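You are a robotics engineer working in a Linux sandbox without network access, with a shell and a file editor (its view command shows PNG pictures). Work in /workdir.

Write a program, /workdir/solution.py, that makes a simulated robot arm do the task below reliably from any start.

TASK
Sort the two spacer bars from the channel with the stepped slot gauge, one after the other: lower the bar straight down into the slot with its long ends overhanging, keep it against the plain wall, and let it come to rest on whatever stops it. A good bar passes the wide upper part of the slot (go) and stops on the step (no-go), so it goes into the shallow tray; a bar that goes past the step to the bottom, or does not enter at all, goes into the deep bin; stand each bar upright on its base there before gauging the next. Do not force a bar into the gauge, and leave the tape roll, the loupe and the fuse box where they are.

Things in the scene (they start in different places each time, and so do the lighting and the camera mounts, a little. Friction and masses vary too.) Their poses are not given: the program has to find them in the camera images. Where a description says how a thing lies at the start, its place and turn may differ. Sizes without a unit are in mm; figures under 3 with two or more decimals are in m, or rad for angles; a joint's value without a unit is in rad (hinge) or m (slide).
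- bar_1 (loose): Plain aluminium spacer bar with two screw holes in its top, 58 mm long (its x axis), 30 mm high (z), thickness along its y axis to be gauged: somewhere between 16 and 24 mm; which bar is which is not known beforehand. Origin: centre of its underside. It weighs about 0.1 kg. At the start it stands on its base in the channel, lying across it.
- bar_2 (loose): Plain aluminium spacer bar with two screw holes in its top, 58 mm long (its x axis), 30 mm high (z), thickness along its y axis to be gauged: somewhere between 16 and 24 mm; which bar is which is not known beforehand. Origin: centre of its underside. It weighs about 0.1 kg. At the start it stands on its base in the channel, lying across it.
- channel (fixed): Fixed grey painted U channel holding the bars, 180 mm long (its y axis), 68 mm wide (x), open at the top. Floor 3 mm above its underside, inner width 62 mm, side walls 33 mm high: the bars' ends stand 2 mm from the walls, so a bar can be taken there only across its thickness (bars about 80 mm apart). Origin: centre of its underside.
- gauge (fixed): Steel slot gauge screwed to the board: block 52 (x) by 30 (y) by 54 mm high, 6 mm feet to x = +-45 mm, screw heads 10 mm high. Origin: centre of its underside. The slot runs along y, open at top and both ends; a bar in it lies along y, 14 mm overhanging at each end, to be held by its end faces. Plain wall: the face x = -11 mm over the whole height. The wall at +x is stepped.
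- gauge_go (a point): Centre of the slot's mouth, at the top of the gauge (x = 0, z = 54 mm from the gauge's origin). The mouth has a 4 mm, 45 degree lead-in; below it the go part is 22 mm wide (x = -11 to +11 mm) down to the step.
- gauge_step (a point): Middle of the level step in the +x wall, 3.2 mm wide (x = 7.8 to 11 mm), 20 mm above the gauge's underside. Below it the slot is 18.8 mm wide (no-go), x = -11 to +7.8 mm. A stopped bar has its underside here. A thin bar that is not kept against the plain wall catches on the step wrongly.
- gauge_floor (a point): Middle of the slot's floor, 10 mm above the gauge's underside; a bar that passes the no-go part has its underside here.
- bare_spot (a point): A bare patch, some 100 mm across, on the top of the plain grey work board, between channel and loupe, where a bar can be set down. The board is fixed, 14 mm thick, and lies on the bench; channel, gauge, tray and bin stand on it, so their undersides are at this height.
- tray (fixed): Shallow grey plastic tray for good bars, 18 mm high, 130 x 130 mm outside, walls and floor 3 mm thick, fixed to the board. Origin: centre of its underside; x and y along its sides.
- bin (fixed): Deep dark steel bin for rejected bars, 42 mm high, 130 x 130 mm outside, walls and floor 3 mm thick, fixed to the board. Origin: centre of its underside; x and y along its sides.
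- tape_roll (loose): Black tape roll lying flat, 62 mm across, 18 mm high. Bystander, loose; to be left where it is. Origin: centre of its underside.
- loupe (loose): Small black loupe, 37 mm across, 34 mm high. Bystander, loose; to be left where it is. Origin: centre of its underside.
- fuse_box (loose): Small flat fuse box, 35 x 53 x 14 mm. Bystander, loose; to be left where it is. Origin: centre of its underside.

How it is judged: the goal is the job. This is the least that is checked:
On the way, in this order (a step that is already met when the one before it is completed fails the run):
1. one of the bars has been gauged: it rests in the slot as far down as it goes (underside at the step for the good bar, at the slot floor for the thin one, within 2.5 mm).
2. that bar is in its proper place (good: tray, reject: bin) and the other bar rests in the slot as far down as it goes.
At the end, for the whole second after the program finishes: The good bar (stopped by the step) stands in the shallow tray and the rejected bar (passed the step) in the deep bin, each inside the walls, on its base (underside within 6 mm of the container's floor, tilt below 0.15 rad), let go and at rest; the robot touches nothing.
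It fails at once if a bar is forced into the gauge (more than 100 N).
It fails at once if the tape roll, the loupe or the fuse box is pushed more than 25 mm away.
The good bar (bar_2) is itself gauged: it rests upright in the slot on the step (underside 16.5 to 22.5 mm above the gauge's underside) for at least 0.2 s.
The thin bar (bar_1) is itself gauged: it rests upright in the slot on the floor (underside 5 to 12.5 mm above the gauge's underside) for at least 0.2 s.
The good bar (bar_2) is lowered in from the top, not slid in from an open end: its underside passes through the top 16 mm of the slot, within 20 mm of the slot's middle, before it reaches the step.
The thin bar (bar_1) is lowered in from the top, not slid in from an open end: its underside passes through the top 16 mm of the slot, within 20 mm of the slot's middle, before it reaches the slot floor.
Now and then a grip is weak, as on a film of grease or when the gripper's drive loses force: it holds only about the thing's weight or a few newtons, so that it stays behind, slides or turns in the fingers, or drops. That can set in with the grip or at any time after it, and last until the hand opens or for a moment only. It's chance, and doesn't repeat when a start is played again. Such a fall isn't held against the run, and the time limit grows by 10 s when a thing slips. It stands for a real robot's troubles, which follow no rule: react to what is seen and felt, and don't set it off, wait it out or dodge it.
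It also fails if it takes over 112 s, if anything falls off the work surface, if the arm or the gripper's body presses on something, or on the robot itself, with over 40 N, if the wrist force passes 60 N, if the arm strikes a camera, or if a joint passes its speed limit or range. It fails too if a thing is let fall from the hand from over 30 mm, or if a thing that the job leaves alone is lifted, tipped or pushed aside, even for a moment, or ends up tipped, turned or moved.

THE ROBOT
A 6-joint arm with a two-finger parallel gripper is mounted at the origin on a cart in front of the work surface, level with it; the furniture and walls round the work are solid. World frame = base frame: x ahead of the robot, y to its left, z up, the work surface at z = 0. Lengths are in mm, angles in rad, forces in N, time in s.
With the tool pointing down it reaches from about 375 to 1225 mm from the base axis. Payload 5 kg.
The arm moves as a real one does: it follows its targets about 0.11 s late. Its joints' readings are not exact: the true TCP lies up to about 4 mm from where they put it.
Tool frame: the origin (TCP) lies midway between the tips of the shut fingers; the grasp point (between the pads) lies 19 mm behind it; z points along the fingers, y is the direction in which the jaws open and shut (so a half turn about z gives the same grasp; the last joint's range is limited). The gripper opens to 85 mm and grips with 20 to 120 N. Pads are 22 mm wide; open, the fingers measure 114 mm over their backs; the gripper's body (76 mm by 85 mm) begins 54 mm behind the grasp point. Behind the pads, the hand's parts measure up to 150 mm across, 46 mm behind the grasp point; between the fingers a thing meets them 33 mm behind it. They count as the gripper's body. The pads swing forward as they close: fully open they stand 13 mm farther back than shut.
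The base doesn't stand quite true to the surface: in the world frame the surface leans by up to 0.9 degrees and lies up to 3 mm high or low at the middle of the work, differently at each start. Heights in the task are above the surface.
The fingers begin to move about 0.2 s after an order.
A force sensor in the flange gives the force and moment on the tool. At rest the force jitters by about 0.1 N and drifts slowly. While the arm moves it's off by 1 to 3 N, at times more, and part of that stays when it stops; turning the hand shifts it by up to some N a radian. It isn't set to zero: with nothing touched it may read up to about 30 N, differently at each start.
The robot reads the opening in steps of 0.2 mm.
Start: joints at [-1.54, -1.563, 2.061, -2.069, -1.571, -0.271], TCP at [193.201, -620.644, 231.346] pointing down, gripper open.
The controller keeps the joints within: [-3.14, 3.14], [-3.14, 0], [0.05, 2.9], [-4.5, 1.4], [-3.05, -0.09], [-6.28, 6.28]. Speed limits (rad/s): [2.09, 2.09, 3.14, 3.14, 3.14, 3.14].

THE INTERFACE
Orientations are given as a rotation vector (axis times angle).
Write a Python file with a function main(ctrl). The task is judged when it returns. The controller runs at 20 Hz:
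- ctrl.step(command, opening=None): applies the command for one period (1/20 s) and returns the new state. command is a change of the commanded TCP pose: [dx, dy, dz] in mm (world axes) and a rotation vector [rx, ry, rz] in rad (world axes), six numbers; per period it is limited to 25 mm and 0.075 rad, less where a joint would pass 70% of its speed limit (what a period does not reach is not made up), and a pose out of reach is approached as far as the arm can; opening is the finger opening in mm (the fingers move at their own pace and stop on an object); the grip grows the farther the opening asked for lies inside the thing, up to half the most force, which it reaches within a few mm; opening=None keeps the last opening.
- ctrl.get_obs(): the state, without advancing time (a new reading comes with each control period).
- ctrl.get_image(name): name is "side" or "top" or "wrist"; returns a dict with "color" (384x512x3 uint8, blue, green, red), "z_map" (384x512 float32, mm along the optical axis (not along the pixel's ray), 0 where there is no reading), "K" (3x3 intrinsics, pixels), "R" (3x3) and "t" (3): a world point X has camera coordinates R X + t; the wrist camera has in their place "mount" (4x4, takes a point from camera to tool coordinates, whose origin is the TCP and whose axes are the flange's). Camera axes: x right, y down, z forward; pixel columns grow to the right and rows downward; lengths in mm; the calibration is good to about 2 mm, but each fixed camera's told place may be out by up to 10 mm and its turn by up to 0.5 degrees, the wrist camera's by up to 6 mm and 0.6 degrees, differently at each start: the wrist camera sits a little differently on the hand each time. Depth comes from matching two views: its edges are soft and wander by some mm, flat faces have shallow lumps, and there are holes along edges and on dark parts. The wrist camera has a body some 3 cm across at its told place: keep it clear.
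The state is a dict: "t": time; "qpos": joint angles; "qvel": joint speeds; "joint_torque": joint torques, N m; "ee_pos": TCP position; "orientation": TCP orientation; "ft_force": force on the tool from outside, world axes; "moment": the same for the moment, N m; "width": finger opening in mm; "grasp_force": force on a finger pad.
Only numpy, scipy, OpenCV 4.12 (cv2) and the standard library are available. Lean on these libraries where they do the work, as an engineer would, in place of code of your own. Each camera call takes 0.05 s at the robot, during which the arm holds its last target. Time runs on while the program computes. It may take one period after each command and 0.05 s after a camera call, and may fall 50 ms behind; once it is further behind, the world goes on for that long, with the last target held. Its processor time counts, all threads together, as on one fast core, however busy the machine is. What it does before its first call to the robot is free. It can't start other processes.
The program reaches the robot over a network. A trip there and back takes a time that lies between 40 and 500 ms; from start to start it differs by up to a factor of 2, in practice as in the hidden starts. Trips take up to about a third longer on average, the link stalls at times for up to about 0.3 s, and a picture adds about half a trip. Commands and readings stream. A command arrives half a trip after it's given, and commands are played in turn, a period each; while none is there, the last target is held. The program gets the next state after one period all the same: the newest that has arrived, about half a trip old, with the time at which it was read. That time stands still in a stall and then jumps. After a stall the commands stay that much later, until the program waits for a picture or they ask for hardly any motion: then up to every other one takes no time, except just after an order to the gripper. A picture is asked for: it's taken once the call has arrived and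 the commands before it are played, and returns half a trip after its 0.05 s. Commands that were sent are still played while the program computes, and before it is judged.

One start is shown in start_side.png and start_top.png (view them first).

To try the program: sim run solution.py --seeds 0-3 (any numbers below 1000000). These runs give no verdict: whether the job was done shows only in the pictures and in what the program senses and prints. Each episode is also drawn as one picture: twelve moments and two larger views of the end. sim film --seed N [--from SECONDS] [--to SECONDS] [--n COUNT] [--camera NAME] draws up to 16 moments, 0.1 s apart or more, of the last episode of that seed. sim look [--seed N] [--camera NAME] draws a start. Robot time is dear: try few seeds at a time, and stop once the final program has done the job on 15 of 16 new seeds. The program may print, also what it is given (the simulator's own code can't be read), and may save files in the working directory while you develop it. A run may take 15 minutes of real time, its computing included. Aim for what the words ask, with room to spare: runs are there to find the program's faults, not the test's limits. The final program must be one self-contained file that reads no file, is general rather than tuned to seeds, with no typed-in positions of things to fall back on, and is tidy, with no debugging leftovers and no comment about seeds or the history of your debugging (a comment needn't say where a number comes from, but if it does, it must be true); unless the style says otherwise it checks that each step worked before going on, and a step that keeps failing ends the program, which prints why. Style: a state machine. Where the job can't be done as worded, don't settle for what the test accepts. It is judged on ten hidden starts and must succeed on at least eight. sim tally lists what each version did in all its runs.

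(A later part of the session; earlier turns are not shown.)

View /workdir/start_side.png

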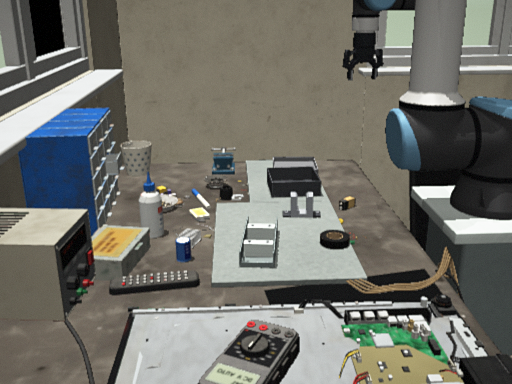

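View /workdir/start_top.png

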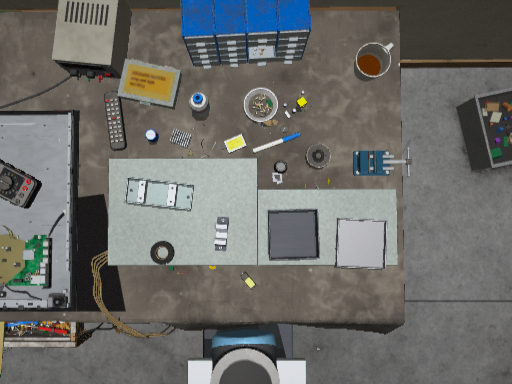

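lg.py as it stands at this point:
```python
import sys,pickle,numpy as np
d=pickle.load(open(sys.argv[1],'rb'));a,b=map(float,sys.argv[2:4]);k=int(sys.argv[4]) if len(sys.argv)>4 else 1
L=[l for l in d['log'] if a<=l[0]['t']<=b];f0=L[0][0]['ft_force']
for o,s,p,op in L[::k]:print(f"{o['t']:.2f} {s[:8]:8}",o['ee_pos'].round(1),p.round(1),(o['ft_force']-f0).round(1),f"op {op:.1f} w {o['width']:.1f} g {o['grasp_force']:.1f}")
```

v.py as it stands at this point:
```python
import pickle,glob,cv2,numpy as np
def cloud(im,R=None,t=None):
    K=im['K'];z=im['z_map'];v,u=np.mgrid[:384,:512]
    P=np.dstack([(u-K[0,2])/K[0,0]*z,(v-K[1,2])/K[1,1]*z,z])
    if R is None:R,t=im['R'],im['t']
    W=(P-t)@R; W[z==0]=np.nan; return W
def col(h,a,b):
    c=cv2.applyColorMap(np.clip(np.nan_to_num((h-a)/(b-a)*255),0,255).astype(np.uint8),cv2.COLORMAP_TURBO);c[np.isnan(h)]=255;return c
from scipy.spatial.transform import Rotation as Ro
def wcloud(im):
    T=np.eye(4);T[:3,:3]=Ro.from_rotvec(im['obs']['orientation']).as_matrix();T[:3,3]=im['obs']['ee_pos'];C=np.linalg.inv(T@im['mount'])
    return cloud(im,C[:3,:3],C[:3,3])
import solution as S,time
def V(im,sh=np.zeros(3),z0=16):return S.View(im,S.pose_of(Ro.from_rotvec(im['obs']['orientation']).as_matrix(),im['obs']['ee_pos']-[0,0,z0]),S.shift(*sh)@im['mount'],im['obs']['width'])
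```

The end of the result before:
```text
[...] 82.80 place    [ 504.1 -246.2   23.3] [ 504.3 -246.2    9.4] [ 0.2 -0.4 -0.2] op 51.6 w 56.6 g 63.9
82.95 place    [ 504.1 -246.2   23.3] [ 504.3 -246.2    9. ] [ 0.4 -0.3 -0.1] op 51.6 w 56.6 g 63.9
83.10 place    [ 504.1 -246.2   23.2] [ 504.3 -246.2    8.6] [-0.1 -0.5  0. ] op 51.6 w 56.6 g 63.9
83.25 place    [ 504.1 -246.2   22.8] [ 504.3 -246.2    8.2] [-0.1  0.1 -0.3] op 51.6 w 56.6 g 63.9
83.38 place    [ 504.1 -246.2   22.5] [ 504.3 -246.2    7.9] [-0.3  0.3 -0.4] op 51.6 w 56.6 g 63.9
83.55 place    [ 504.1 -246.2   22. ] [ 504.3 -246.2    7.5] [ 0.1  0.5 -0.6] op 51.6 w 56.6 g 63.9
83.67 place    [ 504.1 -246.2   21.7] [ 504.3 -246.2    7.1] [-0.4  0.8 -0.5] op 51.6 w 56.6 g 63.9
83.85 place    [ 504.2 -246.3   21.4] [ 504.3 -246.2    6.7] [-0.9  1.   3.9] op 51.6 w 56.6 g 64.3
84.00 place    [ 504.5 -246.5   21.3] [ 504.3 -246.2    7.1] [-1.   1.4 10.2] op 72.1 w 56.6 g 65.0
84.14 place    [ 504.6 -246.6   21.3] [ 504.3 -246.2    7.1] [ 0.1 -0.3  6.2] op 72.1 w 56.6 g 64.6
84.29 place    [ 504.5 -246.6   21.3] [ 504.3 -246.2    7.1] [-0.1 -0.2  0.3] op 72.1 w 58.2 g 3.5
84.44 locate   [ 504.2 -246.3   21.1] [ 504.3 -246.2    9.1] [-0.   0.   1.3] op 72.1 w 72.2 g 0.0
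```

```bash
cd /workdir; sim run dev.py --seeds 3-8
```

```text
seed 3: ran (80.25 s, 0.3 s of it while the program computed)
  peaks (forces smoothed over 0.04 s; joint_speed as a share of its limit): {'wrist_N': 25.34, 'joint_speed': 0.43}
  printed:
    [ 32.9 s] the bar rests on the step (underside at 19.6 mm): to the tray
    [ 41.9 s] the bar stands in the tray
    [ 70.3 s] the bar rests on the floor (underside at 10.0 mm): to the bin
    [ 78.8 s] the bar stands in the bin
    [ 78.8 s] both bars are sorted
    survey@0.0 inspect_gauge@4.7 inspect_channel@6.7 locate@8.3 pick@9.5 set_aside@12.3 locate@17.6 pick@20.3 gauge@23.3 enter_slot@25.0 (gap 0.72 z 47.7 t 20.4 F [0.  0.3]) find_plain_wall@27.4 (gap -0.34 z 46.9 t 20.4 F [1.5 0. ]) slide_down@28.6 (gap -0.24 z 19.9 t 20.4 F [-2.2 11.3]) read@32.6 pick@32.9 place@35.6 locate@40.7 locate@41.9 pick@44.3 set_aside@47.1 locate@52.4 pick@55.1 gauge@58.1 enter_slot@59.8 (gap 1.11 z 47.8 t 17.3 F [ 0.4 -0.4]) find_plain_wall@62.2 (gap -0.42 z 47.0 t 17.3 F [ 1.5 -0.9]) slide_down@63.9 (gap -0.27 z 9.9 t 17.3 F [-1.6 10.8]) read@70.0 pick@70.3 place@73.0 locate@77.6
    mount [ 0.9 -1.5  2. ] {'gauge': (527.9, 75.1, -0.4, -0.13), 'bin': (512.5, -63.1, 0.0, 0.1), 'channel': (646.5, 230.9, 0.0, -0.0), 'tray': (492.5, -317.1, 0.0, -0.14)} [544.503479   156.88317871]
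    data/r_147768.pkl
seed 4: ran (80.62 s, 0.36 s of it while the program computed)
  peaks (forces smoothed over 0.04 s; joint_speed as a share of its limit): {'wrist_N': 23.65, 'joint_speed': 0.4}
  printed:
    [ 33.0 s] the bar rests on the step (underside at 19.4 mm): to the tray
    [ 42.2 s] the bar stands in the tray
    [ 69.8 s] the bar rests on the floor (underside at 9.8 mm): to the bin
    [ 79.1 s] the bar stands in the bin
    [ 79.1 s] both bars are sorted
    survey@0.0 inspect_gauge@4.9 inspect_channel@7.0 locate@8.6 pick@9.7 set_aside@12.6 locate@17.8 pick@20.6 gauge@23.6 enter_slot@25.4 (gap 0.73 z 47.8 t 20.4 F [0.6 0.4]) find_plain_wall@27.9 (gap 0.28 z 46.9 t 20.4 F [1.7 0.1]) slide_down@28.6 (gap 0.43 z 19.6 t 20.4 F [-1.8 10.5]) read@32.7 pick@33.0 place@36.1 locate@40.9 locate@42.2 pick@44.0 set_aside@46.9 locate@52.1 pick@54.9 gauge@57.9 enter_slot@59.7 (gap 1.12 z 47.8 t 17.3 F [-0.3  0.1]) find_plain_wall@62.1 (gap 0.22 z 47.0 t 17.3 F [1.5 0.2]) slide_down@63.3 (gap 0.42 z 9.6 t 17.3 F [-2.8 12.9]) read@69.5 pick@69.8 place@72.5 locate@77.8
    mount [-0.2 -1.7 -4.8] {'gauge': (479.3, 94.1, -1.6, 0.29), 'bin': (518.4, -272.3, 0.0, 0.0), 'channel': (602.4, 251.7, 0.0, -0.12), 'tray': (496.4, -46.3, 0.0, 0.0)} [598.38278198  89.72338867]
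    data/r_147943.pkl
seed 5: ran (84.99 s, 0.34 s of it while the program computed)
  peaks (forces smoothed over 0.04 s; joint_speed as a share of its limit): {'wrist_N': 21.75, 'joint_speed': 0.4}
  printed:
    [ 11.2 s] pick: the bar has slid 4.7 mm and turned 0.00 rad in the fingers
    [ 33.6 s] the bar rests on the floor (underside at 9.7 mm): to the bin
    [ 41.9 s] the bar stands in the bin
    [ 66.8 s] the bar rests on the step (underside at 19.2 mm): to the tray
    [ 69.3 s] pick: the bar has slid 5.4 mm and turned 0.00 rad in the fingers
    [ 83.6 s] the bar stands in the tray
    [ 83.6 s] both bars are sorted
    survey@0.0 inspect_gauge@4.4 inspect_channel@6.2 locate@7.6 pick@8.6 set_aside@11.2 locate@16.4 pick@19.1 gauge@21.8 enter_slot@23.5 (gap 1.10 z 47.6 t 17.3 F [-0. -0.]) find_plain_wall@25.9 (gap -0.25 z 46.9 t 17.3 F [ 1.8 -0.7]) slide_down@27.3 (gap -0.29 z 9.6 t 17.3 F [-2.8 12.4]) read@33.4 pick@33.6 place@36.3 locate@40.8 locate@41.9 pick@43.6 set_aside@46.3 locate@51.6 pick@54.5 gauge@57.4 enter_slot@59.0 (gap 0.73 z 47.7 t 20.4 F [ 0.2 -0.3]) find_plain_wall@61.4 (gap -0.21 z 47.0 t 20.4 F [ 1.6 -0.8]) slide_down@62.5 (gap -0.20 z 19.5 t 20.4 F [-1.7 10.7]) read@66.6 pick@66.8 set_aside@69.3 locate@73.7 pick@74.8 place@77.6 locate@82.5
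    mount [-2.9 -2.6 -3.6] {'gauge': (465.6, 89.7, 0.2, -0.07), 'bin': (484.1, -42.3, 0.0, 0.0), 'channel': (576.1, 269.7, 0.0, -0.03), 'tray': (526.1, -280.3, 0.0, 0.0)} [590.10964966 101.66064453]
    data/r_148042.pkl
seed 6: stopped at 72.53 s: the force at the wrist passed 60 N (72.53 s, 0.3 s of it while the program computed)
  peaks (forces smoothed over 0.04 s; joint_speed as a share of its limit): {'wrist_N': 60.83, 'joint_speed': 0.5}
  printed:
    [ 34.1 s] the bar rests on the floor (underside at 10.2 mm): to the bin
    [ 42.5 s] the bar stands in the bin
    [ 67.3 s] the bar rests on the step (underside at 19.8 mm): to the tray
    survey@0.0 inspect_gauge@4.6 inspect_channel@6.5 locate@7.9 pick@8.8 set_aside@11.4 locate@16.2 pick@18.9 gauge@22.1 enter_slot@23.6 (gap 1.12 z 47.7 t 17.3 F [ 0.1 -0. ]) find_plain_wall@26.0 (gap -0.70 z 47.0 t 17.3 F [ 1.7 -0.3]) slide_down@27.9 (gap -0.57 z 10.2 t 17.3 F [-1.2  8.8]) read@33.9 pick@34.1 place@36.6 locate@41.4 locate@42.5 pick@45.0 set_aside@47.5 locate@52.2 pick@54.8 gauge@57.7 enter_slot@59.4 (gap 0.74 z 47.6 t 20.4 F [-0.7  0.5]) find_plain_wall@61.8 (gap -0.64 z 47.0 t 20.4 F [ 1.5 -0.1]) slide_down@63.3 (gap -0.54 z 20.2 t 20.4 F [-1.2  8.8]) read@67.0 pick@67.3 place@70.1
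    mount [ 1.8 -2.9  3.3] {'gauge': (496.3, 112.1, 0.6, -0.27), 'bin': (464.9, -323.4, 0.0, 0.07), 'channel': (600.9, 238.6, 0.0, 0.03), 'tray': (514.9, -31.4, 0.0, 0.0)} [636.89001465  78.62524414]
    data/r_147858.pkl
seed 7: ran (83.38 s, 0.36 s of it while the program computed)
  peaks (forces smoothed over 0.04 s; joint_speed as a share of its limit): {'wrist_N': 25.9, 'joint_speed': 0.5}
  printed:
    [ 36.9 s] the bar rests on the floor (underside at 10.2 mm): to the bin
    [ 47.5 s] the bar stands in the bin
    [ 73.2 s] the bar rests on the step (underside at 19.8 mm): to the tray
    [ 81.9 s] the bar stands in the tray
    [ 81.9 s] both bars are sorted
    survey@0.0 inspect_gauge@4.9 inspect_channel@7.2 locate@8.8 pick@10.0 set_aside@13.3 locate@18.9 pick@21.7 gauge@24.8 enter_slot@26.7 (gap 1.13 z 47.9 t 17.3 F [0.1 0. ]) find_plain_wall@29.1 (gap -0.03 z 47.0 t 17.3 F [ 1.6 -0. ]) slide_down@30.5 (gap 0.21 z 10.1 t 17.3 F [-3.  13.3]) read@36.5 pick@36.9 place@39.7 locate@46.1 locate@47.5 pick@49.8 set_aside@52.7 locate@57.6 pick@60.4 gauge@63.6 enter_slot@65.5 (gap 0.73 z 47.8 t 20.4 F [ 0.  -0.1]) find_plain_wall@67.9 (gap 0.03 z 47.0 t 20.4 F [ 1.8 -0.4]) slide_down@68.9 (gap 0.23 z 20.1 t 20.4 F [-2.1 11.4]) read@72.9 pick@73.2 place@76.0 locate@80.7
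    mount [1.2 0.8 0.5] {'gauge': (477.5, 132.0, -0.5, 0.3), 'bin': (467.9, -301.9, 0.0, -0.1), 'channel': (625.9, 242.1, 0.0, -0.23), 'tray': (505.9, -41.9, 0.0, 0.0)} [531.88198853 308.09448242]
    data/r_149539.pkl
seed 8: ran (91.98 s, 0.3 s of it while the program computed)
  peaks (forces smoothed over 0.04 s; joint_speed as a share of its limit): {'wrist_N': 39.64, 'joint_speed': 0.51}
  printed:
    [ 35.8 s] the bar rests on the floor (underside at 9.9 mm): to the bin
    [ 44.7 s] the bar stands in the bin
    [ 56.2 s] set_aside: the arm does not reach its target
    [ 56.7 s] set_aside: the hand bumped into something
    [ 68.7 s] pick: the bar has left the fingers
    [ 82.1 s] the bar rests on the step (underside at 19.5 mm): to the tray
    [ 90.5 s] the bar stands in the tray
    [ 90.5 s] both bars are sorted
    survey@0.0 inspect_gauge@4.9 inspect_channel@7.0 locate@8.5 pick@9.5 set_aside@12.5 locate@17.7 pick@20.5 gauge@23.5 enter_slot@25.2 (gap 1.14 z 47.8 t 17.3 F [-0.2 -0. ]) find_plain_wall@27.8 (gap -0.16 z 47.0 t 17.3 F [ 1.7 -0.2]) slide_down@29.3 (gap -0.14 z 9.8 t 17.3 F [-2.3 11.6]) read@35.4 pick@35.8 place@38.4 locate@43.5 locate@44.7 pick@47.2 set_aside@49.9 set_aside@56.2 set_aside@56.7 locate@63.4 pick@66.1 locate@68.7 pick@69.4 gauge@72.3 enter_slot@74.1 (gap 0.81 z 47.9 t 20.4 F [-0.5  0.1]) find_plain_wall@76.5 (gap -0.09 z 47.1 t 20.4 F [ 1.7 -0.9]) slide_down@77.7 (gap -0.05 z 19.8 t 20.4 F [-2.3 11.7]) read@81.7 pick@82.1 place@84.7 locate@89.1
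    mount [2.6 1.3 0.1] {'gauge': (509.5, 51.1, 0.5, -0.15), 'bin': (467.5, -313.7, 0.0, -0.14), 'channel': (571.5, 252.3, 0.0, -0.0), 'tray': (487.5, -81.7, 0.0, 0.1)} [609.52386475  96.26123047]
    data/r_150039.pkl
seed 3 drawn, picture: /workdir/pics/film_10_3.png
seed 4 drawn, picture: /workdir/pics/film_10_4.png
seed 5 drawn, picture: /workdir/pics/film_10_5.png
seed 6 drawn, picture: /workdir/pics/film_10_6.png
seed 7 drawn, picture: /workdir/pics/film_10_7.png
seed 8 drawn, picture: /workdir/pics/film_10_8.png
6 run
```

```bash
cd /workdir; python3 lg.py data/r_147858.pkl 68.5 73; echo; python3 lg.py data/r_150039.pkl 48.5 57 2;  python3 lg.py data/r_150039.pkl 67 69 1; sim film --seed 6 --from 69.5 --to 72.5 --n 8 --camera wrist; sim film --seed 8 --from 49.5 --to 57 --n 12 --camera wrist
```

```text
68.51 pick     [496.5 112.2  44.2] [496.3 112.2  26. ] [0. 0. 0.] op 51.6 w 59.7 g 0.0
68.51 pick     [496.5 112.2  44.2] [496.3 112.2  26. ] [0. 0. 0.] op 51.6 w 59.7 g 0.0
68.51 pick     [496.5 112.2  44.2] [496.3 112.2  26. ] [0. 0. 0.] op 51.6 w 59.7 g 0.0
68.51 pick     [496.5 112.2  44.2] [496.3 112.2  26. ] [0. 0. 0.] op 51.6 w 59.7 g 0.0
68.74 pick     [496.6 112.2  44.5] [496.3 112.2  26. ] [-9.1  0.5 15.5] op 51.6 w 56.8 g 60.2
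68.79 pick     [496.6 112.2  44.5] [496.3 112.2  26. ] [-9.1  0.4 15.6] op 51.6 w 56.8 g 60.2
68.84 pick     [496.6 112.2  44.5] [496.3 112.2  26. ] [-8.9  0.2 15.4] op 51.6 w 56.8 g 60.3
68.89 pick     [496.6 112.2  44.5] [496.3 112.2  26.8] [-9.   0.4 15.4] op 51.6 w 56.8 g 60.3
68.94 pick     [496.6 112.2  44.5] [496.3 112.2  28.5] [-9.   0.5 15.4] op 51.6 w 56.8 g 60.3
68.99 pick     [496.6 112.2  44.5] [496.3 112.2  31. ] [-9.2  0.4 15.4] op 51.6 w 56.8 g 60.3
69.04 pick     [496.6 112.2  44.5] [496.3 112.2  34.4] [-9.   0.5 15.6] op 51.6 w 56.8 g 60.3
69.09 pick     [496.6 112.2  44.5] [496.3 112.2  37.7] [-9.   0.4 15.4] op 51.6 w 56.8 g 60.3
69.14 pick     [496.6 112.2  44.5] [496.3 112.2  41.1] [-9.1  0.5 15.5] op 51.6 w 56.8 g 60.3
69.19 pick     [496.6 112.2  44.5] [496.3 112.2  44.5] [-6.9  0.3 11.7] op 51.6 w 56.8 g 61.0
69.24 pick     [496.5 112.2  44.8] [496.3 112.2  47.9] [ 0.  -0.3 -1.7] op 51.6 w 56.8 g 63.8
69.29 pick     [496.5 112.2  45.7] [496.3 112.2  51.2] [ 1.  -1.2 -1.6] op 51.6 w 56.8 g 63.8
69.34 pick     [496.4 112.2  47.5] [496.3 112.2  54.6] [ 0.5 -0.8 -2.2] op 51.6 w 56.8 g 64.1
69.38 pick     [496.4 112.2  49.5] [496.3 112.2  58. ] [ 0.3 -0.8 -1.8] op 51.6 w 56.8 g 64.1
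69.44 pick     [496.5 112.1  53. ] [496.3 112.2  61.3] [-0.1 -0.9 -1.3] op 51.6 w 56.8 g 64.1
69.49 pick     [496.6 112.1  56.3] [496.3 112.2  64.7] [ 0.5 -0.1 -1.7] op 51.6 w 56.8 g 64.1
69.54 pick     [496.6 112.1  59.6] [496.3 112.2  68.1] [-0.6 -0.7 -1.5] op 51.6 w 56.8 g 64.1
69.59 pick     [496.7 112.1  63. ] [496.3 112.2  70.6] [-0.8 -0.6 -1.6] op 51.6 w 56.8 g 64.1
69.64 pick     [496.7 112.1  66.3] [496.3 112.2  72.3] [-0.2 -0.4 -2.2] op 51.6 w 56.8 g 64.1
69.69 pick     [496.7 112.1  69.7] [496.3 112.2  73.1] [-0.3  0.3 -1.4] op 51.6 w 56.8 g 64.1
70.14 place    [497.2 112.   91.2] [496.7 108.8  73.1] [ 0.2 -0.9 -0.9] op 51.6 w 56.8 g 64.1
70.18 place    [497.1 112.   91.3] [497.6 102.   73.1] [ 0.  -0.8 -0.9] op 51.6 w 56.8 g 64.1
70.23 place    [497.1 112.   91.3] [498.9  91.7  73.1] [ 0.3 -0.8 -1.2] op 51.6 w 56.8 g 64.1
70.30 place    [497.1 111.3  91.3] [500.7  78.   73.1] [ 0.2 -0.5 -1.1] op 51.6 w 56.8 g 64.1
70.35 place    [497.4 108.8  91.3] [502.8  60.9  73.1] [-0.   0.6 -1. ] op 51.6 w 56.8 g 64.1
70.40 place    [498.  103.7  91.2] [505.5  40.4  73. ] [-0.3  1.3 -1.3] op 51.6 w 56.8 g 64.1
70.45 place    [499.1  95.4  91.2] [508.1  19.9  73. ] [-1.1  0.1 -2.2] op 51.6 w 56.8 g 64.1
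70.50 place    [500.7  83.6  91.1] [510.3   2.8  73. ] [-1.2  0.  -1.9] op 51.6 w 56.8 g 64.0
70.55 place    [502.8  68.6  91. ] [512.1 -10.9  73. ] [-0.5  0.1 -1.8] op 51.6 w 56.8 g 64.0
70.60 place    [505.1  51.7  91. ] [513.4 -21.1  73. ] [-1.6 -0.5 -1.5] op 51.6 w 56.8 g 64.0
70.65 place    [507.5  33.8  90.9] [514.3 -28.   73. ] [-0.3 -1.7 -1.6] op 51.6 w 56.8 g 64.0
70.70 place    [509.8  16.3  90.8] [514.7 -31.4  73. ] [-1.7 -2.2 -1. ] op 51.6 w 56.8 g 64.0
70.75 place    [511.8   0.9  90.8] [514.7 -31.4  71.3] [ 0.2 -2.4 -2. ] op 51.6 w 56.8 g 64.0
70.80 place    [513.4 -11.7  90.8] [514.7 -31.4  68. ] [-0.4 -3.8 -0.9] op 51.6 w 56.8 g 64.0
70.85 place    [514.5 -21.   90.8] [514.7 -31.4  63. ] [-0.2 -2.5 -1. ] op 51.6 w 56.8 g 64.0
70.90 place    [515.2 -27.   90.6] [514.7 -31.4  56.3] [-0.8 -3.6 -0.8] op 51.6 w 56.8 g 64.0
70.95 place    [515.6 -29.9  89.6] [514.7 -31.4  49.6] [-0.1 -2.1 -0.3] op 51.6 w 56.8 g 64.0
71.00 place    [515.7 -31.1  87.2] [514.7 -31.4  43. ] [-0.4 -2.2 -0.1] op 51.6 w 56.8 g 64.0
71.05 place    [515.7 -31.5  83.4] [514.7 -31.4  38. ] [-1.2 -1.3  0.5] op 51.6 w 56.8 g 64.0
71.10 place    [515.7 -31.6  78.1] [514.7 -31.4  34.6] [-1.  -1.3  0.4] op 51.6 w 56.8 g 64.0
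71.15 place    [515.5 -31.6  71.9] [514.7 -31.4  33. ] [ 0.3 -1.  -0.3] op 51.6 w 56.8 g 64.0
71.20 place    [515.3 -31.5  65.6] [514.7 -31.4  33. ] [ 0.3 -1.3 -1.1] op 51.6 w 56.8 g 64.0
71.25 place    [515.2 -31.5  59.9] [514.7 -31.4  33. ] [-1.1 -1.1 -1.4] op 51.6 w 56.8 g 64.0
71.30 place    [514.9 -31.4  55.5] [514.7 -31.4  33. ] [-0.2 -0.9 -1.6] op 51.6 w 56.8 g 64.0
71.35 place    [514.8 -31.4  52.7] [514.7 -31.4  33. ] [-1.  -1.1 -1.3] op 51.6 w 56.8 g 64.0
71.38 place    [514.8 -31.4  51.6] [514.7 -31.4  33. ] [-1.  -1.8 -1.4] op 51.6 w 56.8 g 64.0
71.45 place    [514.8 -31.4  50.8] [514.7 -31.4  33. ] [-0.7 -1.  -0.8] op 51.6 w 56.8 g 64.0
71.50 place    [514.9 -31.4  50.6] [514.7 -31.4  33. ] [-0.8 -1.4 -0.5] op 51.6 w 56.8 g 64.0
71.80 place    [515.  -31.4  50.6] [514.7 -31.4  32.2] [-0.6 -1.6 -0.3] op 51.6 w 57.9 g 4.9
71.85 place    [515.  -31.4  50.6] [514.7 -31.4  30.6] [-0.4 -1.5 -0.7] op 51.6 w 56.4 g 70.8
71.90 place    [515.  -31.4  50.6] [514.7 -31.4  28.2] [-0.6 -1.6 -0.6] op 51.6 w 56.4 g 70.8
71.95 place    [515.  -31.4  50.5] [514.7 -31.4  25.8] [-0.3 -1.7 -0.4] op 51.6 w 56.4 g 70.8
72.00 place    [515.1 -31.4  49.9] [514.7 -31.4  23.5] [-0.4 -1.8 -0.5] op 51.6 w 56.4 g 70.8
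72.05 place    [515.1 -31.4  48.9] [514.7 -31.4  21.1] [-0.1 -1.6 -0.4] op 51.6 w 56.4 g 70.8
72.10 place    [515.1 -31.4  47.2] [514.7 -31.4  18.7] [-0.8 -1.  -0.7] op 51.6 w 56.4 g 70.8
72.15 place    [515.  -31.4  45.1] [514.7 -31.4  16.4] [-1. -1. -0.] op 51.6 w 56.4 g 70.8
72.19 place    [515.  -31.4  43.2] [514.7 -31.4  14. ] [-0.7 -0.7 -0.4] op 51.6 w 56.4 g 70.8
72.25 place    [514.9 -31.4  40.5] [514.7 -31.4  12.4] [-1.  -1.2 -0.7] op 51.6 w 56.4 g 70.8
72.29 place    [514.9 -31.4  38.5] [514.7 -31.4  11.6] [-0.7 -1.4 -1. ] op 51.6 w 56.4 g 70.8
72.35 place    [514.8 -31.4  35.7] [514.7 -31.4  11.6] [-0.7 -1.  -0.9] op 51.6 w 56.4 g 70.8
72.40 place    [514.8 -31.4  33.4] [514.7 -31.4  11.6] [-0.7 -0.9 -1.5] op 51.6 w 56.4 g 70.8
72.45 place    [515.1 -31.5  31.8] [514.7 -31.4  11.6] [-8.2  3.9 48.4] op 51.6 w 56.4 g 76.6

48.51 pick     [571.3 292.5  28. ] [571.2 292.5  13.8] [0. 0. 0.] op 19.7 w 33.7 g 0.0
48.62 pick     [571.3 292.5  28. ] [571.2 292.5  13.8] [ 0.1 -0.2 -0.4] op 16.5 w 31.3 g 0.0
48.72 pick     [571.3 292.5  28. ] [571.2 292.5  13.8] [-0.   0.  -0.1] op 13.3 w 24.9 g 0.0
48.80 pick     [571.3 292.5  28. ] [571.2 292.5  13.8] [ 0.1 -0.2 -0.3] op 13.3 w 22.4 g 0.0
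48.92 pick     [571.4 292.6  28.2] [571.2 292.5  13.8] [-0.1 -0.1  2.1] op 13.3 w 19.3 g 51.1
49.01 pick     [571.5 292.6  28.3] [571.2 292.5  13.8] [-0.2 -0.3  3. ] op 13.3 w 19.1 g 59.0
49.12 pick     [571.5 292.6  28.2] [571.2 292.5  18.5] [-0.2 -0.   2.9] op 13.3 w 19.1 g 59.0
49.20 pick     [571.5 292.6  28.2] [571.2 292.5  29.5] [-0.2 -0.   2.9] op 13.3 w 19.1 g 59.0
49.31 pick     [571.1 292.5  29.1] [571.2 292.5  45.3] [-0.3  0.2 -2. ] op 13.3 w 19.1 g 58.6
49.41 pick     [571.  292.5  34.7] [571.2 292.5  61. ] [ 0.8  1.2 -2.8] op 13.3 w 19.1 g 58.6
49.51 pick     [571.  292.5  46.4] [571.2 292.5  72. ] [ 0.2 -0.3 -2. ] op 13.3 w 19.1 g 58.6
49.61 pick     [571.2 292.6  61.5] [571.2 292.5  76.8] [ 0.4 -0.2 -3. ] op 13.3 w 19.1 g 58.6
50.02 set_asid [571.4 292.8  91. ] [572.1 288.   76.8] [ 0.1 -0.2 -1.5] op 13.3 w 19.1 g 58.6
50.12 set_asid [571.4 292.7  91. ] [574.1 277.6  76.8] [ 0.1 -0.1 -1.7] op 13.3 w 19.1 g 58.6
50.23 set_asid [571.6 291.3  91. ] [577.3 261.3  76.8] [-0.5  1.  -1.4] op 13.3 w 19.1 g 58.6
50.33 set_asid [572.6 286.2  91. ] [580.8 243.5  76.8] [ 0.   0.8 -0.5] op 13.3 w 19.1 g 58.6
50.42 set_asid [574.8 275.   91. ] [584.3 225.7  76.8] [ 1.3  1.3 -0.2] op 13.3 w 19.1 g 58.6
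50.53 set_asid [578.3 257.5  91.1] [587.8 207.8  76.8] [ 0.7  2.2 -1.6] op 13.3 w 19.1 g 58.6
50.61 set_asid [580.9 244.3  91.2] [591.3 190.   76.9] [ 0.1  1.7 -2.3] op 13.3 w 19.1 g 58.6
50.72 set_asid [584.7 225.1  91.2] [594.8 172.2  76.9] [ 0.4  3.  -0.9] op 13.3 w 19.1 g 58.6
50.82 set_asid [588.2 207.3  91.3] [598.2 154.4  76.9] [ 2.6  2.8 -0.1] op 13.3 w 19.1 g 58.6
50.92 set_asid [591.6 189.4  91.4] [601.7 136.6  76.9] [ 1.3  2.4 -2.1] op 13.3 w 19.1 g 58.6
51.02 set_asid [595.4 170.2  91.5] [605.2 118.8  76.9] [ 1.6  3.4 -1. ] op 13.3 w 19.1 g 58.6
51.12 set_asid [598.9 152.3  91.5] [607.8 105.4  76.9] [ 1.   4.9 -0.5] op 13.3 w 19.1 g 58.6
51.23 set_asid [602.4 134.5  91.6] [609.3  98.   76.9] [ 2.8  6.4 -2.3] op 13.3 w 19.1 g 58.6
51.33 set_asid [605.7 117.8  91.7] [609.6  96.5  75.1] [ 1.9  4.2 -0.7] op 13.3 w 19.1 g 58.6
51.41 set_asid [607.7 107.1  91.7] [609.6  96.5  66.2] [ 1.2  4.7 -1.2] op 13.3 w 19.1 g 58.6
51.53 set_asid [609.4  98.5  91.5] [609.6  96.5  51.9] [ 1.9  5.1 -0.5] op 13.3 w 19.1 g 58.6
51.62 set_asid [609.9  97.   88.7] [609.6  96.5  39.3] [ 1.3  5.5 -0.9] op 13.3 w 19.1 g 58.6
51.73 set_asid [610.   96.7  78.4] [609.6  96.5  33.9] [ 1.9  6.4 -0.4] op 13.3 w 19.1 g 58.6
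51.83 set_asid [609.7  96.7  64.9] [609.6  96.5  33.9] [ 0.8  4.8 -2.3] op 13.3 w 19.1 g 58.6
51.92 set_asid [609.4  96.6  54.1] [609.6  96.5  33.9] [ 1.4  4.5 -1.4] op 13.3 w 19.1 g 58.6
52.02 set_asid [609.3  96.6  49.5] [609.6  96.5  33.9] [ 1.2  5.4 -1.6] op 13.3 w 19.1 g 58.6
52.46 set_asid [609.6  96.6  48.8] [609.6  96.5  33.1] [ 1.6  5.2 -1. ] op 13.3 w 18.9 g 65.4
52.55 set_asid [609.6  96.6  48.8] [609.6  96.5  29.1] [ 1.5  5.4 -0.9] op 13.3 w 18.9 g 65.4
52.66 set_asid [609.6  96.6  48.7] [609.6  96.5  24.2] [ 1.1  5.3 -0.7] op 13.3 w 18.9 g 65.4
52.75 set_asid [609.7  96.6  47.2] [609.6  96.5  19.3] [ 1.3  5.5 -0.5] op 13.3 w 18.9 g 65.4
52.85 set_asid [609.6  96.6  43.2] [609.6  96.5  14.5] [ 1.3  6.1 -0.7] op 13.3 w 18.9 g 65.4
52.96 set_asid [609.6  96.6  38. ] [609.6  96.5  12. ] [ 1.7  4.7 -1.3] op 13.3 w 18.9 g 65.4
53.06 set_asid [609.5  96.6  33.1] [609.6  96.5  12. ] [ 1.3  5.5 -0.1] op 13.3 w 18.9 g 65.4
53.15 set_asid [609.5  96.6  29.3] [609.6  96.5  12. ] [ 1.9  5.  -1.4] op 13.3 w 18.9 g 65.4
53.27 set_asid [610.4  96.4  28. ] [609.6  96.5  12. ] [-2.6  5.6 22.2] op 13.3 w 18.9 g 68.7
53.37 set_asid [610.7  96.4  28. ] [609.6  96.5  12. ] [-2.6  5.6 21.8] op 13.3 w 18.9 g 68.7
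53.46 set_asid [610.7  96.4  28. ] [609.6  96.5  12. ] [-2.7  5.6 21.9] op 13.3 w 18.9 g 68.7
53.56 set_asid [610.7  96.4  28. ] [609.6  96.5  12. ] [-2.5  5.5 21.6] op 13.3 w 18.9 g 68.7
53.66 set_asid [610.7  96.4  28. ] [609.6  96.5  12. ] [-2.6  5.7 21.4] op 13.3 w 18.9 g 68.7
53.77 set_asid [610.7  96.4  28. ] [609.6  96.5  12. ] [-2.6  5.8 21.7] op 13.3 w 18.9 g 68.7
53.86 set_asid [610.7  96.4  28. ] [609.6  96.5  12. ] [-2.5  5.4 21.6] op 13.3 w 18.9 g 68.7
53.96 set_asid [610.7  96.4  28. ] [609.6  96.5  12. ] [-2.7  5.6 21.4] op 13.3 w 18.9 g 68.7
54.05 set_asid [610.7  96.4  28. ] [609.6  96.5  12. ] [-2.6  5.6 21.6] op 13.3 w 18.9 g 68.7
54.16 set_asid [610.7  96.4  28. ] [609.6  96.5  12. ] [-2.6  5.8 21.5] op 13.3 w 18.9 g 68.7
54.26 set_asid [610.7  96.4  28. ] [609.6  96.5  12. ] [-2.7  5.5 21.6] op 13.3 w 18.9 g 68.7
54.36 set_asid [610.7  96.4  28. ] [609.6  96.5  12. ] [-2.5  5.5 21.7] op 13.3 w 18.9 g 68.7
54.46 set_asid [610.7  96.4  28. ] [609.6  96.5  12. ] [-2.6  5.6 21.5] op 13.3 w 18.9 g 68.7
54.57 set_asid [610.7  96.4  28. ] [610.1  96.4  12.6] [-2.7  5.7 21.7] op 13.3 w 18.9 g 68.7
54.64 set_asid [610.7  96.4  28. ] [609.6  96.5  12. ] [-2.7  5.7 21.4] op 13.3 w 18.9 g 68.7
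54.76 set_asid [610.7  96.4  28. ] [609.6  96.5  12. ] [-3.   5.6 26. ] op 13.3 w 18.9 g 69.2
54.87 set_asid [610.6  96.4  27.9] [609.6  96.5  12. ] [-5.2  5.6 37.1] op 13.3 w 18.9 g 70.6
54.96 set_asid [610.6  96.4  27.8] [609.6  96.5  12. ] [-5.   5.7 38.8] op 13.3 w 18.9 g 70.8
55.06 set_asid [610.6  96.4  27.8] [609.6  96.5  12. ] [-5.1  5.7 38.4] op 13.3 w 18.9 g 70.8
55.17 set_asid [610.6  96.4  27.8] [609.6  96.5  12. ] [-5.   5.9 38.4] op 13.3 w 18.9 g 70.8
55.26 set_asid [610.6  96.4  27.8] [609.6  96.5  12. ] [-5.   5.9 38.5] op 13.3 w 18.9 g 70.8
55.37 set_asid [610.6  96.4  27.8] [609.6  96.5  12. ] [-5.   5.7 38.4] op 13.3 w 18.9 g 70.8
55.45 set_asid [610.6  96.4  27.8] [609.6  96.5  12. ] [-5.1  5.6 38.5] op 13.3 w 18.9 g 70.8
55.55 set_asid [610.6  96.4  27.8] [609.6  96.5  12. ] [-4.9  5.6 38.3] op 13.3 w 18.9 g 70.8
55.66 set_asid [610.6  96.4  27.8] [609.6  96.5  12. ] [-4.9  5.7 38.4] op 13.3 w 18.9 g 70.8
55.76 set_asid [610.6  96.4  27.8] [609.6  96.5  12. ] [-5.2  5.7 38.5] op 13.3 w 18.9 g 70.8
55.85 set_asid [610.6  96.4  27.8] [609.6  96.5  12. ] [-5.1  5.9 38.7] op 13.3 w 18.9 g 70.8
55.94 set_asid [610.6  96.4  27.8] [609.6  96.5  12. ] [-4.8  5.5 38.4] op 13.3 w 18.9 g 70.8
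56.05 set_asid [610.6  96.4  27.8] [609.6  96.5  12. ] [-5.   5.8 38.5] op 13.3 w 18.9 g 70.8
56.16 set_asid [610.6  96.4  27.8] [609.6  96.5  12. ] [-4.9  5.9 38.5] op 13.3 w 18.9 g 70.8
56.26 set_asid [610.6  96.4  27.8] [609.6  96.5  14.1] [-4.9  5.7 38.4] op 13.3 w 18.9 g 70.8
56.36 set_asid [610.6  96.4  27.8] [609.6  96.5  18.8] [-5.2  5.8 38.6] op 13.3 w 18.9 g 70.8
56.38 set_asid [610.6  96.4  27.8] [609.6  96.5  25.7] [-5.   5.7 38.3] op 13.3 w 18.9 g 70.8
56.38 set_asid [610.6  96.4  27.8] [609.6  96.5  32.5] [-5.   5.7 38.3] op 13.3 w 18.9 g 70.8
56.66 set_asid [608.5  96.7  29.7] [608.8  96.6  12.5] [ 1.8  5.8 -1.3] op 13.3 w 18.9 g 65.6
56.76 set_asid [608.3  96.7  31.1] [608.8  96.6  14.5] [ 1.6  5.5 -2.2] op 13.3 w 18.9 g 65.6
56.86 set_asid [608.3  96.7  36.4] [608.8  96.6  19.2] [ 2.1  4.7 -2.4] op 13.3 w 18.9 g 65.6
56.96 set_asid [608.4  96.8  43.1] [608.8  96.6  26. ] [ 1.6  5.5 -2.6] op 13.3 w 18.9 g 65.6
67.04 pick     [609.5  95.9  30.3] [609.5  95.9   5.9] [0. 0. 0.] op 72.0 w 71.9 g 0.0
67.09 pick     [609.4  95.9  26. ] [609.5  95.9   5.9] [-0.  -0.5 -0. ] op 72.0 w 71.9 g 0.0
67.15 pick     [609.3  95.9  22.7] [609.5  95.9   5.9] [ 0.6 -0.1  0.5] op 72.0 w 71.9 g 0.0
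67.19 pick     [609.3  95.9  21.6] [609.5  95.9   5.9] [ 0.7 -1.   1. ] op 72.0 w 71.9 g 0.0
67.26 pick     [609.4  95.9  20.9] [609.5  95.9   5.9] [ 0.5 -0.1  1.4] op 72.0 w 71.9 g 0.0
67.30 pick     [609.5  95.9  20.8] [609.5  95.9   5.9] [ 0.3 -0.1  1.5] op 66.0 w 71.9 g 0.0
67.35 pick     [609.5  95.9  20.8] [609.5  95.9   5.9] [ 0.1 -0.4  1.6] op 64.4 w 71.9 g 0.0
67.40 pick     [609.5  95.9  20.8] [609.5  95.9   5.9] [ 0.2 -0.6  1.5] op 62.8 w 71.9 g 0.0
67.45 pick     [609.6  95.9  20.8] [609.5  95.9   5.9] [ 0.2 -0.6  1.5] op 61.2 w 71.9 g 0.0
67.50 pick     [609.6  95.9  20.8] [609.5  95.9   5.9] [ 0.1 -0.4  1.4] op 59.6 w 71.9 g 0.0
67.54 pick     [609.6  95.9  20.8] [609.5  95.9   5.9] [ 0.2 -0.5  1.5] op 58.0 w 71.9 g 0.0
67.60 pick     [609.6  95.9  20.8] [609.5  95.9   5.9] [ 0.2 -0.4  1.4] op 56.4 w 71.9 g 0.0
67.65 pick     [609.6  95.9  20.8] [609.5  95.9   5.9] [ 0.2 -0.3  1.5] op 54.8 w 70.6 g 0.0
67.70 pick     [609.6  95.9  20.8] [609.5  95.9   5.9] [ 0.2 -0.5  1.5] op 53.2 w 65.3 g 0.0
67.75 pick     [609.6  95.9  20.8] [609.5  95.9   5.9] [ 0.4 -0.3  1.4] op 51.6 w 63.5 g 0.0
67.80 pick     [609.6  95.9  20.8] [609.5  95.9   5.9] [ 0.1 -0.5  1.3] op 51.6 w 61.7 g 0.0
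67.84 pick     [609.6  95.9  20.8] [609.5  95.9   5.9] [ 0.4 -0.4  1.4] op 51.6 w 60.6 g 0.0
67.90 pick     [609.6  95.9  20.8] [609.5  95.9   5.9] [0.3 0.  1.5] op 51.6 w 58.6 g 0.0
67.94 pick     [609.6  95.9  20.8] [609.5  95.9   5.9] [-5.9 -0.  26.3] op 51.6 w 57.7 g 19.0
68.00 pick     [609.9  95.9  21.1] [609.5  95.9   5.9] [ 0.9 -0.6  7.8] op 51.6 w 56.8 g 62.9
68.04 pick     [610.   95.9  21.2] [609.5  95.9   5.9] [ 0.2 -0.3  8.3] op 51.6 w 56.8 g 63.7
68.10 pick     [610.   95.9  21.2] [609.5  95.9   5.9] [ 0.2 -0.2  7.9] op 51.6 w 56.8 g 63.7
68.15 pick     [610.   95.9  21.2] [609.5  95.9   7.3] [ 0.5 -0.3  7.2] op 51.6 w 56.8 g 63.7
68.21 pick     [610.   95.9  21.2] [609.5  95.9  10.3] [ 0.8 -0.4  1.3] op 51.6 w 57.5 g 32.0
68.25 pick     [609.7  95.9  20.9] [609.5  95.9  14.7] [ 0.4 -0.3  1.6] op 51.6 w 57.7 g 11.1
68.30 pick     [609.6  95.9  20.9] [609.5  95.9  20.7] [ 0.4 -0.5  2.2] op 51.6 w 57.9 g 7.0
68.34 pick     [609.6  95.9  20.9] [609.5  95.9  28.1] [ 0.2 -0.3  0.3] op 51.6 w 57.9 g 6.6
68.40 pick     [609.4  95.9  21.8] [609.5  95.9  35.5] [ 0.8 -0.5 -0.5] op 51.6 w 57.9 g 6.4
68.46 pick     [609.3  95.9  24.2] [609.5  95.9  42.9] [ 0.2 -0.3  0. ] op 51.6 w 57.9 g 5.9
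68.49 pick     [609.3  95.9  26.4] [609.5  95.9  50.3] [-0.1 -0.7 -0.8] op 51.6 w 57.9 g 5.5
68.55 pick     [609.3  96.   31.9] [609.5  95.9  57.7] [-0.2 -0.8 -1.4] op 51.6 w 57.9 g 4.4
68.60 pick     [609.4  96.   38.1] [609.5  95.9  63.6] [ 0.3 -0.7 -0.8] op 51.6 w 57.7 g 3.5
68.65 pick     [609.5  96.   45.1] [609.5  95.9  68.1] [ 0.7 -0.7  0.1] op 51.6 w 53.3 g 0.0
68.69 locate   [609.6  96.   51.1] [609.5  95.9  68.3] [ 0.2 -1.2 -0.7] op 85.0 w 51.7 g 0.0
68.74 locate   [609.7  96.   58.5] [609.5  95.9  68.9] [ 0.3 -0.1  0.2] op 85.0 w 51.5 g 0.0
68.80 locate   [609.8  96.1  67. ] [609.4  95.9  69.4] [-0.8 -0.9  1.1] op 85.0 w 51.5 g 0.0
68.85 locate   [609.9  96.1  73.6] [609.4  95.9  69.7] [-0.5  0.1  1.3] op 85.0 w 51.5 g 0.0
68.90 locate   [610.   96.1  78.8] [609.4  95.9  69.7] [-0.4 -1.1  1.8] op 85.0 w 51.5 g 0.0
68.94 locate   [610.1  96.1  81.4] [609.4  95.9  69.7] [ 0.3 -0.7  2. ] op 85.0 w 51.5 g 0.0
69.00 locate   [610.   96.1  83.2] [609.4  95.9  69.7] [ 0.2 -0.4  1.2] op 85.0 w 51.5 g 0.0
picture: /workdir/pics/part_0_6.png
picture: /workdir/pics/part_1_8.png
```

```bash
cd /workdir; python3 lg.py data/r_148042.pkl 10.1 11.4 | cut -c1-16,60-; python3 lg.py data/r_148042.pkl 67.9 69.5| cut -c1-16,60-; python3 -c "
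from v import *
O=[]
for f in sorted(glob.glob('data/r_*'))[:6]:
    d=pickle.load(open(f,'rb'));o,h=d['scen'];c=col(h,-15,60);i=((d['spot'][:2,3]-o)/2).astype(int);cv2.circle(c,(i[1],i[0]),25,(255,255,255))
    O.append(cv2.resize(c[::-1,::-1],(768,400),interpolation=0))
cv2.imwrite('m.png',np.hstack([np.vstack(O[:3]),np.vstack(O[3:])]))"
```

View /workdir/m.png

```text
10.14 pick     [0. 0.] op 9.7 w 18.2 g 0.6
10.19 pick     [5 -0.3 11.1] op 9.7 w 16.9 g 16.0
10.24 pick     [8 -0.7  6.7] op 9.7 w 16.0 g 54.8
10.29 pick     [  -0.3  3.2] op 9.7 w 16.0 g 59.1
10.34 pick     [7 -0.3  3.4] op 9.7 w 16.0 g 59.1
10.39 pick     [7 -0.3  3.4] op 9.7 w 16.0 g 59.1
10.43 pick     [7 -0.3  3.1] op 9.7 w 16.0 g 59.1
10.48 pick     [8 -0.4  3.2] op 9.7 w 16.0 g 59.1
10.54 pick     [1 -0.4 -2.1] op 9.7 w 16.0 g 58.5
10.58 pick     [  -0.8 -2.9] op 9.7 w 16.0 g 58.5
10.64 pick     [4  0.1 -3.4] op 9.7 w 16.0 g 58.5
10.69 pick     [7 -0.2 -3.7] op 9.7 w 16.0 g 58.5
10.73 pick     [1  0.1 -2.8] op 9.7 w 16.0 g 58.5
10.79 pick     [1  0.1 -3.5] op 9.7 w 16.7 g 23.9
10.84 pick     [5 -0.1 -3.2] op 9.7 w 16.9 g 11.6
10.89 pick     [7 -0.8 -2.8] op 9.7 w 16.9 g 10.4
10.94 pick     [1 -0.6 -2. ] op 9.7 w 15.5 g 65.2
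11.25 set_asid [  -0.5 -2.2] op 9.7 w 15.5 g 65.2
11.29 set_asid [1 -0.3 -2.3] op 9.7 w 15.5 g 65.2
11.35 set_asid [2 -0.4 -2.6] op 9.7 w 15.5 g 65.2
11.40 set_asid [1 -0.1 -3.1] op 9.7 w 15.5 g 65.2
67.94 pick     [0. 0.] op 53.2 w 63.0 g 0.0
67.99 pick     [2 -0.1 -0.2] op 51.6 w 61.5 g 0.0
68.04 pick     [1 -0.1 -0. ] op 51.6 w 59.9 g 0.0
68.09 pick     [1  0.1 -0.1] op 51.6 w 58.4 g 0.0
68.14 pick     [.1   0.5  18.7] op 51.6 w 57.3 g 39.4
68.19 pick     [.4   0.7  21.2] op 51.6 w 56.8 g 59.0
68.24 pick     [.5   0.4  18.1] op 51.6 w 56.8 g 59.6
68.29 pick     [.1   0.4  17.5] op 51.6 w 56.8 g 59.7
68.34 pick     [9 -0.3  7. ] op 51.6 w 56.8 g 65.3
68.38 pick     [3 -0.3 -0.6] op 51.6 w 57.5 g 31.2
68.44 pick     [  -0.5 -1.2] op 51.6 w 57.9 g 7.6
68.49 pick     [7 -0.3 -1.5] op 51.6 w 57.9 g 6.6
68.53 pick     [7  0.1 -1.5] op 51.6 w 57.9 g 6.2
68.59 pick     [9  0.3 -1.6] op 51.6 w 57.9 g 5.8
68.63 pick     [3 -0.5 -2.2] op 51.6 w 56.4 g 70.8
68.69 pick     [8  0.6 -1.7] op 51.6 w 56.4 g 70.8
68.74 pick     [3  0.2 -1.1] op 51.6 w 56.4 g 70.8
68.79 pick     [8 -0.  -1. ] op 51.6 w 56.4 g 70.8
68.84 pick     [8  0.1 -1. ] op 51.6 w 56.4 g 70.8
68.89 pick     [3 -0.4 -1. ] op 51.6 w 56.4 g 70.8
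68.94 pick     [3 -0.4 -2.3] op 51.6 w 56.4 g 70.8
68.99 pick     [1 -0.3 -2.2] op 51.6 w 56.4 g 70.8
69.04 pick     [2 -0.5 -2.1] op 51.6 w 56.4 g 70.8
69.09 pick     [5  0.4 -2. ] op 51.6 w 56.4 g 70.8
69.38 set_asid [3 -0.4 -1.5] op 51.6 w 56.4 g 70.8
69.43 set_asid [2 -0.3 -1.7] op 51.6 w 56.4 g 70.8
69.47 set_asid [2 -0.5 -1.8] op 51.6 w 56.4 g 70.8
```

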